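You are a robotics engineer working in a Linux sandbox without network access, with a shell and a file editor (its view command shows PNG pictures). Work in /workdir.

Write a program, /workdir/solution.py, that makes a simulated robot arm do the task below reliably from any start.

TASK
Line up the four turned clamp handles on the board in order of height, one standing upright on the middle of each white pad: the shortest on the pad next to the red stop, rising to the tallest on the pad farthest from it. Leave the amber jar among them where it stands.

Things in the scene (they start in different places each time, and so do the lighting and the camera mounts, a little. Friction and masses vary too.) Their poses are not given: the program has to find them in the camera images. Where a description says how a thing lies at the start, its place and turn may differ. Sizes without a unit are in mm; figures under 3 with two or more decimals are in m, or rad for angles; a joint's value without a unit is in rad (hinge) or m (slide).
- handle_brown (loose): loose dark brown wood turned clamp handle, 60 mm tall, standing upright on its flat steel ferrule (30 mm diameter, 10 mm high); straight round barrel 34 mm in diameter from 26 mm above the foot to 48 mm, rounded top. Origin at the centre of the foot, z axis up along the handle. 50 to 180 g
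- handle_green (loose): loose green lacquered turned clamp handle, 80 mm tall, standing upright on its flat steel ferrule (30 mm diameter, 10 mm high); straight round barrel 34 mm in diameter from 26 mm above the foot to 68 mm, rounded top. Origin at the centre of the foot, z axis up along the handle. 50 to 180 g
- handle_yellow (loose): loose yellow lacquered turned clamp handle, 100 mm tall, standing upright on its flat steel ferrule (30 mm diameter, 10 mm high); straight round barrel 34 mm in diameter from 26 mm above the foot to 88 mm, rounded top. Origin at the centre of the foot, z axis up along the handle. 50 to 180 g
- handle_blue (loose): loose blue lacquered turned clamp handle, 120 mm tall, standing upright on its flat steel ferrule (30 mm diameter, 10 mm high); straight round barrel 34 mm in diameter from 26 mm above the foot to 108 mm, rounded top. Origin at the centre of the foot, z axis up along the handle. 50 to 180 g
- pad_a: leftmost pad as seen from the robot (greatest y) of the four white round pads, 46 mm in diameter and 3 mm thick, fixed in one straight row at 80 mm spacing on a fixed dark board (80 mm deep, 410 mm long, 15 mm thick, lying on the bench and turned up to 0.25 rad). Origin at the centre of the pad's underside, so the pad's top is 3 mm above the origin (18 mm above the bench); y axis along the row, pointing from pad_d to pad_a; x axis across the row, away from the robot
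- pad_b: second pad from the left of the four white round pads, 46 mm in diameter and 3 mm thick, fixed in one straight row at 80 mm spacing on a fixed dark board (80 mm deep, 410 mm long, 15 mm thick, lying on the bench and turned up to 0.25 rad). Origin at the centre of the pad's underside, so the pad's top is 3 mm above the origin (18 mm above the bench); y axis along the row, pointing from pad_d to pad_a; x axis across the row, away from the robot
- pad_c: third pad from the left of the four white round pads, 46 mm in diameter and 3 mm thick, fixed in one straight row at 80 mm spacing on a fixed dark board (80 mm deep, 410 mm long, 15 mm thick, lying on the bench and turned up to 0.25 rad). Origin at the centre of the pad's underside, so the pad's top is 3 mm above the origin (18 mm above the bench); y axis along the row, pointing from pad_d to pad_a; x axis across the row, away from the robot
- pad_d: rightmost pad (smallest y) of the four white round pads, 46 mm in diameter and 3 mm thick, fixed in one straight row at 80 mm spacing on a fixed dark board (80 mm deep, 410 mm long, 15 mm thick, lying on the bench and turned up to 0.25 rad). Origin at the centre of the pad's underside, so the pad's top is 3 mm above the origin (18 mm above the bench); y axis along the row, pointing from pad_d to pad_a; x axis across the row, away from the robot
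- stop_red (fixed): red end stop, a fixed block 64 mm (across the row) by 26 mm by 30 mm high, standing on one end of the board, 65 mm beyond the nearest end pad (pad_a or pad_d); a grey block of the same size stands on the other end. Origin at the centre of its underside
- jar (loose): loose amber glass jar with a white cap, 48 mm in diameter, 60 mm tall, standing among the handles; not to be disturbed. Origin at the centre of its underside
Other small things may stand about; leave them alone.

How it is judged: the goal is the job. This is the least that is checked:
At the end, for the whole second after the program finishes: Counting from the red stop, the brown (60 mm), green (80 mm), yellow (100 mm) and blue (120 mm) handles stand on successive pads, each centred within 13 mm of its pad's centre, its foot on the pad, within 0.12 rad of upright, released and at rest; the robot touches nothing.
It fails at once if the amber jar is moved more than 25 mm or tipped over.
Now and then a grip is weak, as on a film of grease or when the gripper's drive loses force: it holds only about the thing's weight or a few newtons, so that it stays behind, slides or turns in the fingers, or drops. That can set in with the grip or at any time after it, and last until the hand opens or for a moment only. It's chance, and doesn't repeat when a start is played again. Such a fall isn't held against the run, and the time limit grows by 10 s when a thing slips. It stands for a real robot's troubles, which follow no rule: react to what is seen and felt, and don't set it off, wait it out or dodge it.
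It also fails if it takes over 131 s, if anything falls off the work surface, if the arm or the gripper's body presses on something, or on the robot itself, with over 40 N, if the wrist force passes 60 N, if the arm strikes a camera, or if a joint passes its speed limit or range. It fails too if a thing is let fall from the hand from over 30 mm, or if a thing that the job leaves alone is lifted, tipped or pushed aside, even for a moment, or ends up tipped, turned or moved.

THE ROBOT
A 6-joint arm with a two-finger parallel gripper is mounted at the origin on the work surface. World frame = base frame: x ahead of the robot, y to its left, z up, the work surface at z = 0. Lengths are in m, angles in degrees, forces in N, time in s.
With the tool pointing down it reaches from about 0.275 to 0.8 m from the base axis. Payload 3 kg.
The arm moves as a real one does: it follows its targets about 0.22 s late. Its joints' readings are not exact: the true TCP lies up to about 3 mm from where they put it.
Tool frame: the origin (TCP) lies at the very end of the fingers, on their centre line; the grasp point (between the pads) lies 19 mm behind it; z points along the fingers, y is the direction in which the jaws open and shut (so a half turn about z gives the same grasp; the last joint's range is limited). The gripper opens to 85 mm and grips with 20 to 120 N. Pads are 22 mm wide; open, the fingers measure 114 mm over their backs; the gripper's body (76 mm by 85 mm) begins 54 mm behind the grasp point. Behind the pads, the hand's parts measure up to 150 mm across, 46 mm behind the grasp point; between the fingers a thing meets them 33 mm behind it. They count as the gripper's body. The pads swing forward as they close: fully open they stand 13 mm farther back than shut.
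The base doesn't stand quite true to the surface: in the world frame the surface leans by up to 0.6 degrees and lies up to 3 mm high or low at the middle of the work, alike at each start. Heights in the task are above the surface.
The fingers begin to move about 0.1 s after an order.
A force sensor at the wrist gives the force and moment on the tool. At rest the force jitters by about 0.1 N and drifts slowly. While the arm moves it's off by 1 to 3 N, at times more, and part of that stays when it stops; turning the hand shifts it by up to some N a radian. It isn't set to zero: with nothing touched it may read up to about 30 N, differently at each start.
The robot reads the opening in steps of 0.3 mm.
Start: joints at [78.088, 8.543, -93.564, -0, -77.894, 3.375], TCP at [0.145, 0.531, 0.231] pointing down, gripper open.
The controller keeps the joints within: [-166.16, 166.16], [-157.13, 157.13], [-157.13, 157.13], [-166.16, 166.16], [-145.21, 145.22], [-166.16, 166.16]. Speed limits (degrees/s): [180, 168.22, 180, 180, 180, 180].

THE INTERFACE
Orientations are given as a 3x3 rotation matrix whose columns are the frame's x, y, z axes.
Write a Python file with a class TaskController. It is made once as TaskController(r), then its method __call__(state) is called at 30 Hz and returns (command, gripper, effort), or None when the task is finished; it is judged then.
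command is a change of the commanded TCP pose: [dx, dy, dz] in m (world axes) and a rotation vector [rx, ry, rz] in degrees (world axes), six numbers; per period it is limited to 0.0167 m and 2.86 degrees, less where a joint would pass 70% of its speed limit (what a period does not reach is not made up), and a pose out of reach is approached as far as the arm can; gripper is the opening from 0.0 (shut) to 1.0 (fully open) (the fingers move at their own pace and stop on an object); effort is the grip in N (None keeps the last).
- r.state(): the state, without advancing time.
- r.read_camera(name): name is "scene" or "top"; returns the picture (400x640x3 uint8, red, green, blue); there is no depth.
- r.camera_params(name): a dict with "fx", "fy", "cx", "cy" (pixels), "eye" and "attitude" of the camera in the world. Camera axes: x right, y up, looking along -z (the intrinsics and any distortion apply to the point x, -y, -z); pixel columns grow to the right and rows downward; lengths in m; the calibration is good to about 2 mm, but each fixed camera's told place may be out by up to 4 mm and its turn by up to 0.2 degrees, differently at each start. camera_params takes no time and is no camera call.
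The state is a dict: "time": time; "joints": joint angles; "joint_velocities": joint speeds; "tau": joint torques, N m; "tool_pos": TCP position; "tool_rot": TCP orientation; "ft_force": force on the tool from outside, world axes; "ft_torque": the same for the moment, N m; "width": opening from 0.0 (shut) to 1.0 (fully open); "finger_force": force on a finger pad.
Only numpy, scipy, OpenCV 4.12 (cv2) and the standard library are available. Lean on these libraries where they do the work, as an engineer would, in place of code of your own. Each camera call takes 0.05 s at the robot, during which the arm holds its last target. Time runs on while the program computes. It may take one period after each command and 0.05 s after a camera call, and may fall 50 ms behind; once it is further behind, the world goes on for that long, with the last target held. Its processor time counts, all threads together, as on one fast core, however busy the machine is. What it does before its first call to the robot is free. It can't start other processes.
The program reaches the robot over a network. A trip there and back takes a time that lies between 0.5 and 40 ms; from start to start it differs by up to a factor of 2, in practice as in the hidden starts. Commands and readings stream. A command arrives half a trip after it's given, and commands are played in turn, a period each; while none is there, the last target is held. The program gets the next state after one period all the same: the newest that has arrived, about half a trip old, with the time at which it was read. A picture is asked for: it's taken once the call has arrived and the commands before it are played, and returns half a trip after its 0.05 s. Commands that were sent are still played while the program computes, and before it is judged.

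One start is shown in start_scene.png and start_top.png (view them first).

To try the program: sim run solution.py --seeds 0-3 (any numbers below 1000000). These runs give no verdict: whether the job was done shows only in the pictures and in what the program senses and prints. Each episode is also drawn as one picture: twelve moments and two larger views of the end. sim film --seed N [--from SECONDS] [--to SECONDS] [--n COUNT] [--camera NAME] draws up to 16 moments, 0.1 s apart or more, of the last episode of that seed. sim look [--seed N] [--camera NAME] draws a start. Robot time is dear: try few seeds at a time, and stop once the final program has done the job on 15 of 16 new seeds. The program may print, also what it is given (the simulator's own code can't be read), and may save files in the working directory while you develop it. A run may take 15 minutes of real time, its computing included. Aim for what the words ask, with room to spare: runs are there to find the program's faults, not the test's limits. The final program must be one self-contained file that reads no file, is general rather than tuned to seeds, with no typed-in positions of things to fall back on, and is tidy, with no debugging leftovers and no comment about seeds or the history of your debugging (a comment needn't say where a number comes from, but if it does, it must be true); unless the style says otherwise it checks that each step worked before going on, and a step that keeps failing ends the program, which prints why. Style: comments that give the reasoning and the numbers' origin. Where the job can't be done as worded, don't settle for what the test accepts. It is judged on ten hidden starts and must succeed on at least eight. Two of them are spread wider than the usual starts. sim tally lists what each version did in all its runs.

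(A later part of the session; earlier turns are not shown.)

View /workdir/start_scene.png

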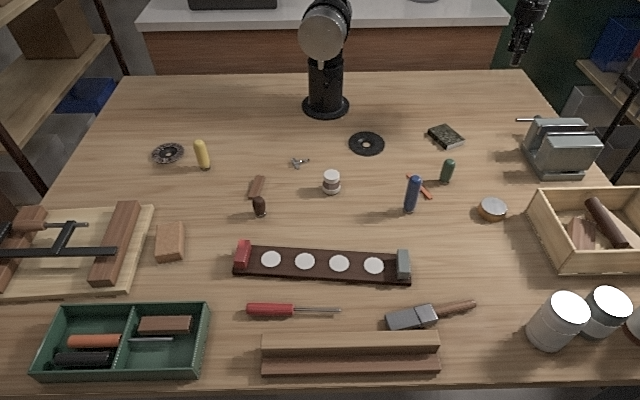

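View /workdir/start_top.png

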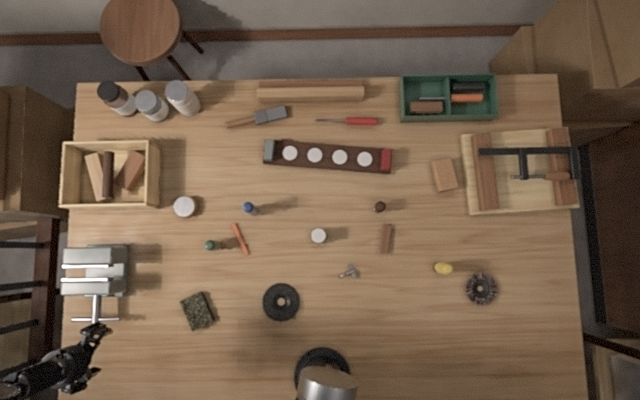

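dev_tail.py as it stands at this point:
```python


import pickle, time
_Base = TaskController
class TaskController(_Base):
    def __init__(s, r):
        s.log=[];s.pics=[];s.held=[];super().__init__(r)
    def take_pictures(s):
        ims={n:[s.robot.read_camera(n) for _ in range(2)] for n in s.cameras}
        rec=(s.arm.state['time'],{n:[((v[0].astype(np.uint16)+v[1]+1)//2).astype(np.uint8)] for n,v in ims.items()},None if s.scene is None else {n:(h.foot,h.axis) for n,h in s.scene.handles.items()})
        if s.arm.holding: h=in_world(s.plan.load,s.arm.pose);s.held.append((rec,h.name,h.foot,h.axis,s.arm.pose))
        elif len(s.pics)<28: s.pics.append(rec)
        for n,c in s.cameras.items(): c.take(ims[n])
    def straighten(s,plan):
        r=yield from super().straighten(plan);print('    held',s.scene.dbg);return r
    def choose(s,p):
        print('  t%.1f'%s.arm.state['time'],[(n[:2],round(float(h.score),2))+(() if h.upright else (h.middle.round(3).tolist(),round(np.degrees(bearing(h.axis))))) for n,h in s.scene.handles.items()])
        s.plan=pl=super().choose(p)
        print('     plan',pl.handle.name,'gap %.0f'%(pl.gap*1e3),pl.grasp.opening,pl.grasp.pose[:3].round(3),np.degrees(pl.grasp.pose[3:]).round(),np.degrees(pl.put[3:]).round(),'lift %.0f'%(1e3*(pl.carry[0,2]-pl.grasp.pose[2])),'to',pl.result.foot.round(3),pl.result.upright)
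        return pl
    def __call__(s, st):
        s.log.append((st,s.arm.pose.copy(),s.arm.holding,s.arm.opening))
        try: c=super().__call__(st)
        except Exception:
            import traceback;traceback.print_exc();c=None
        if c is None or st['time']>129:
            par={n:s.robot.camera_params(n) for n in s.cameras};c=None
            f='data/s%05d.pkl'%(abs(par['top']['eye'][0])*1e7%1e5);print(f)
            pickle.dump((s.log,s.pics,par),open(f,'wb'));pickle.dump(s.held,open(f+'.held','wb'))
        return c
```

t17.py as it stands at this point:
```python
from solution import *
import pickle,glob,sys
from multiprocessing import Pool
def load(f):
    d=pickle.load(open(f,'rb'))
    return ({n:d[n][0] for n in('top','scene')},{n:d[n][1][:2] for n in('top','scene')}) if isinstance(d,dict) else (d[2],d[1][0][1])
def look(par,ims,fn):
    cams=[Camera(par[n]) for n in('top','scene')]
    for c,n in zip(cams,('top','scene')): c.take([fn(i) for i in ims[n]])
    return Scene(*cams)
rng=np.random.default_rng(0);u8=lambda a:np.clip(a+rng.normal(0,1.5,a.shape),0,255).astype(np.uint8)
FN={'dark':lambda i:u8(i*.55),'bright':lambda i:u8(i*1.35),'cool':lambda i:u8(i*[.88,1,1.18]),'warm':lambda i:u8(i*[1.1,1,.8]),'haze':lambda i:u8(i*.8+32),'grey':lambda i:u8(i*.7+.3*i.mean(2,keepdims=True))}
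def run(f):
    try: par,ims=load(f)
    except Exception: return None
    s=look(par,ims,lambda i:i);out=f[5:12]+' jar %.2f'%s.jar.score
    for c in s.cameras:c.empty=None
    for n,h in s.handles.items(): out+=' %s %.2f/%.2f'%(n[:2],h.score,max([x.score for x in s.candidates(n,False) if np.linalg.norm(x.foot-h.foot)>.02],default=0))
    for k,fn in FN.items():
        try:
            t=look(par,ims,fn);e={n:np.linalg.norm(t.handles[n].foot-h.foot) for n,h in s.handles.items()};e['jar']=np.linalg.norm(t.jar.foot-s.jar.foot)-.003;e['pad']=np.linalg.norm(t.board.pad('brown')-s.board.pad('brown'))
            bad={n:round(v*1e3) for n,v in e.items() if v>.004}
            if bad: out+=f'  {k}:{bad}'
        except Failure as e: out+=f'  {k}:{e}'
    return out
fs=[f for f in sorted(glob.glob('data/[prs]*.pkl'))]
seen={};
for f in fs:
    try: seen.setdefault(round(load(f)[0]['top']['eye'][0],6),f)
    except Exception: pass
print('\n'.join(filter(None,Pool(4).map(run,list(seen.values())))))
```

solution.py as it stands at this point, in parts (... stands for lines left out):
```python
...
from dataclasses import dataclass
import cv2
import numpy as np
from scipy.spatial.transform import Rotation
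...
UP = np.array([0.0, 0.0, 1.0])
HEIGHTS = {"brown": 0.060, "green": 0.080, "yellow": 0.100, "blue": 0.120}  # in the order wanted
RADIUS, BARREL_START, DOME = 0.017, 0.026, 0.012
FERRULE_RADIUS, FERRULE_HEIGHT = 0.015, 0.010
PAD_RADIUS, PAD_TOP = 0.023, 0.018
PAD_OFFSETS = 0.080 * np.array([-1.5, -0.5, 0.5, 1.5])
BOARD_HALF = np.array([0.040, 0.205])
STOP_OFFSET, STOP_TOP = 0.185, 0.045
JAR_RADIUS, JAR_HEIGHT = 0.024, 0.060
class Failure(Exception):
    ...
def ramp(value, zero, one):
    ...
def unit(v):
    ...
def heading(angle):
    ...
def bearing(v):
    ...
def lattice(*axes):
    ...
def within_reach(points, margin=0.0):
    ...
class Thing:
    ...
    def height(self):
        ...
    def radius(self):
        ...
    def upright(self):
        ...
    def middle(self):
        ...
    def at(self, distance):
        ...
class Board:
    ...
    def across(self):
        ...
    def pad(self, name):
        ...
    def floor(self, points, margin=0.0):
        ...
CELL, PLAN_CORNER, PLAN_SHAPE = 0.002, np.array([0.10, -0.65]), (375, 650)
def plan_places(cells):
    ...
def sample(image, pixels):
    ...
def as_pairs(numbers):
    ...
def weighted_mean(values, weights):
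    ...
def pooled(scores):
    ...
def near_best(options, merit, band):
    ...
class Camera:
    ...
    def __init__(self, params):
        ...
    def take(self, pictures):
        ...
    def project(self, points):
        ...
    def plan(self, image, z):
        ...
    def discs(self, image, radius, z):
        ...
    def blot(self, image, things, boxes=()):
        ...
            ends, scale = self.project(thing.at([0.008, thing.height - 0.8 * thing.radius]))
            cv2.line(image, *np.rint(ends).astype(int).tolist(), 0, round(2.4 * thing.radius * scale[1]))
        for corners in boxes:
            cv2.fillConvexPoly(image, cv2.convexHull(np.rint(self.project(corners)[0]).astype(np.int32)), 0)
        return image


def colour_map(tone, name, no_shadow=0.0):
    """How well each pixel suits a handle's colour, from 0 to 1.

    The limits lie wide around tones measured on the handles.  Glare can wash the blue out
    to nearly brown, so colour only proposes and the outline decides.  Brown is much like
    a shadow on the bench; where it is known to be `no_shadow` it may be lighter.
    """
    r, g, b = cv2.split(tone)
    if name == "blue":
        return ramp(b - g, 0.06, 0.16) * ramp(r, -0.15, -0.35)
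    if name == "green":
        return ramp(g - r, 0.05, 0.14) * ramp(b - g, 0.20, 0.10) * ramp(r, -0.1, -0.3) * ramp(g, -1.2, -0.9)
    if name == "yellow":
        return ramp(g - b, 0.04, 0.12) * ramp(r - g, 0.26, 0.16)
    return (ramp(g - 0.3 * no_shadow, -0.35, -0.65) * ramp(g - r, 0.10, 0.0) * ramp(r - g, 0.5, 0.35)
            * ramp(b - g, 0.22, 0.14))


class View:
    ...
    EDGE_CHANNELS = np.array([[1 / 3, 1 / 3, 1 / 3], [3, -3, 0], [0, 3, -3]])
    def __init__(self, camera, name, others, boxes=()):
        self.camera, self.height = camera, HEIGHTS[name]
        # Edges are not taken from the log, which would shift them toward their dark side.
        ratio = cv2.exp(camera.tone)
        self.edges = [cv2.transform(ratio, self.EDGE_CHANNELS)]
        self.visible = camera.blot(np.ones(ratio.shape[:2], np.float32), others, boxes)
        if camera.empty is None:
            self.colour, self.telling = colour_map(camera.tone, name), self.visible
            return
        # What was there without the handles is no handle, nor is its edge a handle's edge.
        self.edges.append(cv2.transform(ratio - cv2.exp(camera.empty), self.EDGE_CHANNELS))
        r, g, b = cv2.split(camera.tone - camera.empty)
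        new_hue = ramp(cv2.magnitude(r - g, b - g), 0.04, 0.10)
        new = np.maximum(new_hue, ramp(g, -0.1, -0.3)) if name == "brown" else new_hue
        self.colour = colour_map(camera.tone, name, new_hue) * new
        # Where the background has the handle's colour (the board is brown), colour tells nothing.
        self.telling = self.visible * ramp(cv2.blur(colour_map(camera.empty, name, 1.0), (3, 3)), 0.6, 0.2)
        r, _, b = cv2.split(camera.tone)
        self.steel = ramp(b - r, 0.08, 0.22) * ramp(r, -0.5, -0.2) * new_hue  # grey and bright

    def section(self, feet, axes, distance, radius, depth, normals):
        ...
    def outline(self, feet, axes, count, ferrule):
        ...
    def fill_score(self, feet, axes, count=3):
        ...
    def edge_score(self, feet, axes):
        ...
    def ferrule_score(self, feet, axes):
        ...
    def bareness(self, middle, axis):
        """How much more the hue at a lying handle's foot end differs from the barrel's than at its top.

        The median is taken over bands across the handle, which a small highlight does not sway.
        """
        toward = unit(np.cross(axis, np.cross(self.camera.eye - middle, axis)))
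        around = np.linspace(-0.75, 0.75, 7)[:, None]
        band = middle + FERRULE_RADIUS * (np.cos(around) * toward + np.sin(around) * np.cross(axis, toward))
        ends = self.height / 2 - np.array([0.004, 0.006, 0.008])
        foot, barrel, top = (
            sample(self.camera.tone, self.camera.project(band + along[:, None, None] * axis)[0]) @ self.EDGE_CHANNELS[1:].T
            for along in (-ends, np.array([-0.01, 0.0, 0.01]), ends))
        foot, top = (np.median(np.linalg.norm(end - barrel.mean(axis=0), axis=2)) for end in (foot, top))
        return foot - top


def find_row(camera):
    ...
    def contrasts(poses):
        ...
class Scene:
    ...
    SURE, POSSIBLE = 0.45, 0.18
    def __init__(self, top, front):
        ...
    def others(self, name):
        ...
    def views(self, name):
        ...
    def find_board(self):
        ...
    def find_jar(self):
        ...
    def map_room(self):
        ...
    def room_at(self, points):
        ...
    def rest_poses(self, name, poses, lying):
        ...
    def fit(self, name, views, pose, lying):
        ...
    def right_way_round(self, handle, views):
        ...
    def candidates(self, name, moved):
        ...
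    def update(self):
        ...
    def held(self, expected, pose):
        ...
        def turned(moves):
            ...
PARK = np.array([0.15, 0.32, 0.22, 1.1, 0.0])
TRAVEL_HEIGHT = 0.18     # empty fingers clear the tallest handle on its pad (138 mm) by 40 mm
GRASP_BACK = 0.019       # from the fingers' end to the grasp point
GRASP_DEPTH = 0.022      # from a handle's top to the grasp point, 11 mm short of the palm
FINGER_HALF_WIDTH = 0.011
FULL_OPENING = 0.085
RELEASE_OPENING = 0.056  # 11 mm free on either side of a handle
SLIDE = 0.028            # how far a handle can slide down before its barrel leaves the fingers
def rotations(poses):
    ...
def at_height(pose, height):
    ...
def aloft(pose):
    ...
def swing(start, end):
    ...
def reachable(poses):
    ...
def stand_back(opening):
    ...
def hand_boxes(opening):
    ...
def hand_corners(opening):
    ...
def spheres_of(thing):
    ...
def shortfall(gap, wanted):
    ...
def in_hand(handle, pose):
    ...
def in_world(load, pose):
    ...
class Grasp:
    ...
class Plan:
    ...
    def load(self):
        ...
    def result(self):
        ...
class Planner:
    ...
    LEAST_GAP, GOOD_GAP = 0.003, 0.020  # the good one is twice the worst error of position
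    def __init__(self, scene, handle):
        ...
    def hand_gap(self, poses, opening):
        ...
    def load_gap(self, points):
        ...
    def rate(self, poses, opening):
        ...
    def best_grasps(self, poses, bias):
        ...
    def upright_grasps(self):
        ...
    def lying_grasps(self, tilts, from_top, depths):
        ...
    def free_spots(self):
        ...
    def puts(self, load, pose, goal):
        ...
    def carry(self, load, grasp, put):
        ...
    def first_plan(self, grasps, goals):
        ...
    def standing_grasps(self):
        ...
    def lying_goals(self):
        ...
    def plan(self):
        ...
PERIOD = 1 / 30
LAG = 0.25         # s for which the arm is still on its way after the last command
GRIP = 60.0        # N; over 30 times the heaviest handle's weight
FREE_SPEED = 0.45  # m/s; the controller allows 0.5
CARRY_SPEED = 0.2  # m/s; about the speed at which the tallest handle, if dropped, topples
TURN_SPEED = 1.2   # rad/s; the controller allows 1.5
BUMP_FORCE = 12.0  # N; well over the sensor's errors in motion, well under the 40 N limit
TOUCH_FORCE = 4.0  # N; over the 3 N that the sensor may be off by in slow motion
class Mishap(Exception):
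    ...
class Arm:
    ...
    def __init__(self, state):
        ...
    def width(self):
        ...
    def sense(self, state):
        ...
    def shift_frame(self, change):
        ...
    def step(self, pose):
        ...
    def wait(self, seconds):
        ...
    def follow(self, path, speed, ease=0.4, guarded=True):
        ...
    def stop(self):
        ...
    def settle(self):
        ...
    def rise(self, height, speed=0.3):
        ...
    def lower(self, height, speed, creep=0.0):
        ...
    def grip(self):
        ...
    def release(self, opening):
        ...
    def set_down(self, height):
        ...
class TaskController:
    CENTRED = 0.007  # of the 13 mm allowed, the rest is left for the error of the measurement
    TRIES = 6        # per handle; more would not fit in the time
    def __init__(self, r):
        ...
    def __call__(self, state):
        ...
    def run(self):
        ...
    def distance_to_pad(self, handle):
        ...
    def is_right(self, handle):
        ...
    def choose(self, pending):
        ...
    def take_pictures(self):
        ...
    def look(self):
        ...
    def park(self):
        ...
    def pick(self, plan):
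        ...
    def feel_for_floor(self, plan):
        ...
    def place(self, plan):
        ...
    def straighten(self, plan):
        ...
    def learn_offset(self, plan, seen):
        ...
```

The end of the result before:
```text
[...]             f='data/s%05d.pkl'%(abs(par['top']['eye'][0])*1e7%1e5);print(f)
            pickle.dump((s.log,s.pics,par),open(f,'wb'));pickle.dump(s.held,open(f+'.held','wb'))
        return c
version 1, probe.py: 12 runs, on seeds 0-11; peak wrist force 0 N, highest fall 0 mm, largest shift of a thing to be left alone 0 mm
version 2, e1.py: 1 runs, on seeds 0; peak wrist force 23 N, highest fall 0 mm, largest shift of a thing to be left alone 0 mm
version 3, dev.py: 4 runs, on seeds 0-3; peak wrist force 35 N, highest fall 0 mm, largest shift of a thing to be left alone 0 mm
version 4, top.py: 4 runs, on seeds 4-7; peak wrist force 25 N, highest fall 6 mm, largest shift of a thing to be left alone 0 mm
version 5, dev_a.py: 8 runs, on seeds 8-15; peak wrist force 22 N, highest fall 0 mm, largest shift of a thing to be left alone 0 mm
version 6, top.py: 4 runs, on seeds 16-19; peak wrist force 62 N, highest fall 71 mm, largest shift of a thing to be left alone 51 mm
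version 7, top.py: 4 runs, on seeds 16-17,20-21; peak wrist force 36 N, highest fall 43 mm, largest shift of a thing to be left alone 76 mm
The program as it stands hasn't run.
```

```bash
cd /workdir && sed -n 1098,1175p solution.py; python3 t17.py
```

```text
        yield from arm.grip()

    def feel_for_floor(self, plan):
        """Take the fingers down around a lying handle, which leaves no room for error in height.

        They go down until they touch, then back off by what they lengthen in closing and 3 mm
        more.  A shallow grasp, whose fingers end level with the handle's axis, only touches if
        the board is there.
        """
        arm, pose = self.arm, plan.grasp.pose
        growth = (stand_back(arm.opening) - stand_back(2 * RADIUS)) * np.cos(pose[4])
        touch = pose[2] - growth - 0.003
        shallow = pose[2] > plan.handle.middle[2] - 0.002
        touched = yield from arm.lower(pose[2] - 0.002 if shallow else touch - 0.008, 0.018, creep=0.014)
        if touched and arm.pose[2] > touch + 0.009:
            tips = lattice([0], [-arm.opening / 2, arm.opening / 2], [-stand_back(arm.opening)])
            self.scene.felt += list(arm.pose[:3] + tips @ rotations(pose).T)
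            raise Mishap("the fingers met something on the way down")
        if touched:
            yield from arm.rise(arm.pose[2] + growth + 0.003, 0.05)
            yield from arm.wait(LAG)

    def place(self, plan):
        """Carry the handle and set it down; return whether the grip was sound all the way."""
        arm, put = self.arm, plan.put
        floor_error = arm.pose[2] - plan.grasp.pose[2]  # as far as it was felt at the pick
        yield from arm.rise(plan.carry[0, 2], 0.12)
        try:
            yield from arm.follow(plan.carry, CARRY_SPEED, ease=0.6)
        except Mishap as mishap:
            if not arm.holding:
                raise
            print(f"{mishap}: going over it")
            yield from arm.rise(put[2] + TRAVEL_HEIGHT)
            yield from arm.follow(swing(arm.pose, at_height(put, arm.pose[2])), CARRY_SPEED)
        # A handle picked up lying is a lever on the grip and may have turned in it.  The brown
        # one is too short for that to matter, and it cannot be told from the dark fingers.
        if plan.result.upright and not plan.handle.upright and plan.handle.name != "brown":
            put = yield from self.straighten(plan)
        sound = not arm.faltered
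        yield from arm.set_down(put[2] + floor_error)
        return sound

    def straighten(self, plan):
        """Look at the held handle and tip the hand until it is upright; return the pose to put it."""
        arm, load, put = self.arm, plan.load, plan.put
        for _ in range(3):
            yield from arm.settle()
            self.take_pictures()
            seen = self.scene.held(in_world(load, arm.pose), arm.pose)
            puts = seen and Planner(self.scene, seen).puts(in_hand(seen, arm.pose), arm.pose, plan.result)
            if not puts:
                break
            print(f"the {seen.name} handle has turned {np.degrees(np.arccos(seen.axis[2])):.0f} degrees in the fingers")
            load, put = in_hand(seen, arm.pose), puts[0][0]
            yield from arm.rise(put[2] + SLIDE + 0.009, 0.12)
            yield from arm.follow(at_height(put, arm.pose[2]), CARRY_SPEED / 2)
        return put

    def learn_offset(self, plan, seen):
        """Refine the offset between cameras and arm from where a handle landed (a Kalman update).

        Along the jaws' axis the grip centres the handle, so the offset shows in full.  Across
        it the handle sits off centre in the fingers by that same offset, which hides it.
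        """
        miss = (seen.foot - plan.result.foot)[:2]
        # One that stood half on a pad was leaning, and a far miss has some other cause.
        stood_flat = plan.handle.foot[2] == 0 or self.distance_to_pad(plan.handle) < 0.010
        if not (plan.handle.upright and stood_flat and seen.upright) or np.linalg.norm(miss) > 0.015:
            return
        shows = np.eye(2) - np.outer(heading(plan.put[3])[:2], heading(plan.grasp.pose[3])[:2])
        noise, drift = np.eye(2) * 0.0025 ** 2, np.eye(2) * 0.001 ** 2  # of a landing; from pad to pad
        variance = self.offset_variance
        gain = variance @ shows.T @ np.linalg.inv(shows @ variance @ shows.T + noise)
        self.offset_variance = variance - gain @ shows @ variance + drift
        self.arm.shift_frame(gain @ miss)
p179921 jar 0.78 bl 0.60/0.14 ye 0.54/0.00 gr 0.42/0.17 br 0.66/0.16
p179921 jar 0.80 bl 0.56/0.15 ye 0.45/0.00 gr 0.46/0.15 br 0.52/0.19
p179921 jar 0.74 bl 0.51/0.17 ye 0.50/0.15 gr 0.57/0.17 br 0.61/0.19
p179921 jar 0.79 bl 0.64/0.18 ye 0.48/0.10 gr 0.43/0.15 br 0.54/0.21
p179921 jar 0.73 bl 0.60/0.16 ye 0.51/0.09 gr 0.56/0.16 br 0.55/0.30
p179921 jar 0.74 bl 0.58/0.17 ye 0.50/0.12 gr 0.58/0.13 br 0.73/0.22
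p179921 jar 0.69 bl 0.45/0.05 ye 0.50/0.16 gr 0.54/0.12 br 0.61/0.18
p179921 jar 0.79 bl 0.61/0.00 ye 0.48/0.14 gr 0.50/0.10 br 0.65/0.11
p179921 jar 0.74 bl 0.55/0.13 ye 0.53/0.08 gr 0.41/0.11 br 0.77/0.18
p179921 jar 0.79 bl 0.65/0.16 ye 0.50/0.00 gr 0.50/0.18 br 0.68/0.13
p179921 jar 0.80 bl 0.54/0.12 ye 0.54/0.10 gr 0.48/0.15 br 0.58/0.21
p179921 jar 0.77 bl 0.57/0.15 ye 0.55/0.15 gr 0.52/0.15 br 0.52/0.20
r05481. jar 0.78 bl 0.59/0.15 ye 0.50/0.07 gr 0.54/0.15 br 0.53/0.16
r25487. jar 0.69 bl 0.54/0.11 ye 0.54/0.11 gr 0.53/0.16 br 0.62/0.11
r68295. jar 0.76 bl 0.59/0.15 ye 0.51/0.18 gr 0.50/0.12 br 0.52/0.23
r76485. jar 0.78 bl 0.50/0.13 ye 0.51/0.16 gr 0.50/0.15 br 0.47/0.19  haze:the brown handle is not to be seen
s53380. jar 0.71 bl 0.59/0.11 ye 0.54/0.15 gr 0.39/0.18 br 0.38/0.21  haze:the brown handle is not to be seen
s63296. jar 0.76 bl 0.59/0.14 ye 0.50/0.00 gr 0.53/0.14 br 0.49/0.14
s80678. jar 0.79 bl 0.47/0.12 ye 0.50/0.13 gr 0.56/0.12 br 0.62/0.16
s85504. jar 0.81 bl 0.48/0.17 ye 0.46/0.13 gr 0.55/0.11 br 0.56/0.22
s85938. jar 0.78 bl 0.68/0.15 ye 0.41/0.17 gr 0.54/0.14 br 0.60/0.22
s87873. jar 0.77 bl 0.55/0.13 ye 0.51/0.00 gr 0.57/0.13 br 0.59/0.19
```

```bash
cd /workdir && sed -i '/self.dbg = /d' solution.py && sed -i "s/r=yield from super().straighten(plan);print('    held',s.scene.dbg);return r/return (yield from super().straighten(plan))/" dev_tail.py && cp solution.py keep_a.py
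for v in 0.3 0.6; do sed "s/self.colour, self.telling = colour_map(camera.tone, name), self.visible/self.colour, self.telling = colour_map(camera.tone, name, $v), self.visible/" solution.py > sol_try.py; sed 's/from solution import/from sol_try import/' t17.py > t17b.py; echo == $v; python3 t17b.py | sed 's/jar.* br /br /'; done
```

```text
== 0.3
p179921 br 0.65/0.21
p179921 br 0.54/0.24
p179921 br 0.61/0.21
p179921 br 0.54/0.22
p179921 br 0.50/0.27
p179921 br 0.70/0.28
p179921 br 0.60/0.20
p179921 br 0.61/0.17
p179921 br 0.77/0.23
p179921 br 0.69/0.13
p179921 br 0.59/0.17
p179921 br 0.49/0.18
r05481. br 0.56/0.13
r25487. br 0.62/0.13
r68295. br 0.58/0.20
r76485. br 0.54/0.20
s53380. br 0.47/0.26  haze:the brown handle is not to be seen
s63296. br 0.53/0.18
s80678. br 0.64/0.17
s85504. br 0.57/0.23
s85938. br 0.63/0.18
s87873. br 0.60/0.19
== 0.6
p179921 br 0.64/0.22
p179921 br 0.54/0.26
p179921 br 0.61/0.20
p179921 br 0.53/0.22
p179921 br 0.44/0.25
p179921 br 0.66/0.30
p179921 br 0.60/0.23
p179921 br 0.54/0.20
p179921 br 0.76/0.24
p179921 br 0.67/0.16
p179921 br 0.59/0.23
p179921 br 0.43/0.23
r05481. br 0.56/0.15
r25487. br 0.57/0.17
r68295. br 0.57/0.18
r76485. br 0.54/0.23
s53380. br 0.54/0.29
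s63296. br 0.53/0.23
s80678. br 0.64/0.19
s85504. br 0.56/0.23
s85938. br 0.62/0.18
s87873. br 0.59/0.17
```

```bash
cd /workdir && python3 - <<'E'
s=open('solution.py').read()
def rep(a,b):
    global s
    assert s.count(a)==1,a
    s=s.replace(a,b)
rep("def colour_map(tone, name, no_shadow=0.0):","def colour_map(tone, name, no_shadow):")
rep("a shadow on the bench; where it is known to be `no_shadow` it may be lighter.","a shadow on the bench: the surer it is `no_shadow` (0 to 1), the lighter it may be.")
rep("""        if camera.empty is None:
            self.colour, self.telling = colour_map(camera.tone, name), self.visible
""","""        if camera.empty is None:  # the first look, which has nothing to tell shadows by
            self.colour, self.telling = colour_map(camera.tone, name, 0.4), self.visible
""")
rep("""        foot, barrel, top = (
            sample(self.camera.tone, self.camera.project(band + along[:, None, None] * axis)[0]) @ self.EDGE_CHANNELS[1:].T
            for along in (-ends, np.array([-0.01, 0.0, 0.01]), ends))
""","""        bands = (band + np.multiply.outer(along, axis)[:, None] for along in (-ends, [-0.01, 0.0, 0.01], ends))
        foot, barrel, top = (sample(self.camera.tone, self.camera.project(points)[0]) @ self.EDGE_CHANNELS[1:].T
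                             for points in bands)
""")
open('solution.py','w').write(s)
E
awk 'length>120{print FILENAME": "FNR": "length}' solution.py; python3 -m pyflakes solution.py 2>&1|head
python3 - <<'E'
import re,collections,ast
s=open('/workdir/solution.py').read()
t=ast.parse(s)
names=[n.name for n in ast.walk(t) if isinstance(n,(ast.FunctionDef,ast.ClassDef))]+[n.id for n in ast.walk(t) if isinstance(n,ast.Name) and n.id.isupper()]+[n.attr for n in ast.walk(t) if isinstance(n,ast.Attribute) and isinstance(n.ctx,ast.Store)]
print([n for n in set(names) if len(re.findall(r'\b'+n+r'\b',s))<2])
E
python3 t17.py | sed 's/jar.* br /br /'; sed -n 1,30p t9.py
```

```text
['__call__', 'TaskController']
p179921 br 0.65/0.21
p179921 br 0.54/0.25
p179921 br 0.61/0.21
p179921 br 0.53/0.22
p179921 br 0.48/0.26
p179921 br 0.68/0.28
p179921 br 0.60/0.21
p179921 br 0.59/0.18
p179921 br 0.77/0.23
p179921 br 0.68/0.16
p179921 br 0.59/0.18
p179921 br 0.48/0.23
r05481. br 0.56/0.14
r25487. br 0.60/0.14
r68295. br 0.58/0.19
r76485. br 0.55/0.20
s53380. br 0.50/0.27
s63296. br 0.53/0.19
s80678. br 0.64/0.18
s85504. br 0.57/0.23
s85938. br 0.63/0.09
s87873. br 0.60/0.18
from t4 import *
import time
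for f in sys.argv[1:]:
    print(f);seen=set()
    for i,(s,ims) in enumerate(replay(f'data/{f}.pkl',99,False)):
        if i==0: continue
        for n,h in s.handles.items():
            key=(n,h.upright,*((h.at(h.height/2)[:2]/.04).round()))
            if key in seen or (h.upright and h.foot[2]==0 and n!='yellow'): continue
            seen.add(key);t0=time.process_time();s.found=s.candidates(n,True);t0=time.process_time()-t0
            o=sorted([(round(float(x.score),2),'up' if x.upright else 'flip' if x.axis@h.axis<-.8 and np.linalg.norm(x.at(x.height/2)-h.at(h.height/2))<.03 else 'ly',int(1e3*np.linalg.norm(x.at(x.height/2)-h.at(h.height/2)))) for x in s.found if x.axis@h.axis<.9 or np.linalg.norm(x.foot-h.foot)>.015])[::-1][:3]
            print('  ',i,n.ljust(6),((h.foot-s.board.pad(n))[:2]*1e3).round(1) if np.linalg.norm(h.foot-s.board.pad(n))<.02 else h.foot,'up' if h.upright else round(np.degrees(np.arctan2(h.axis[1],h.axis[0]))),'%.2f'%h.score,o,'t%.2f'%t0)
```

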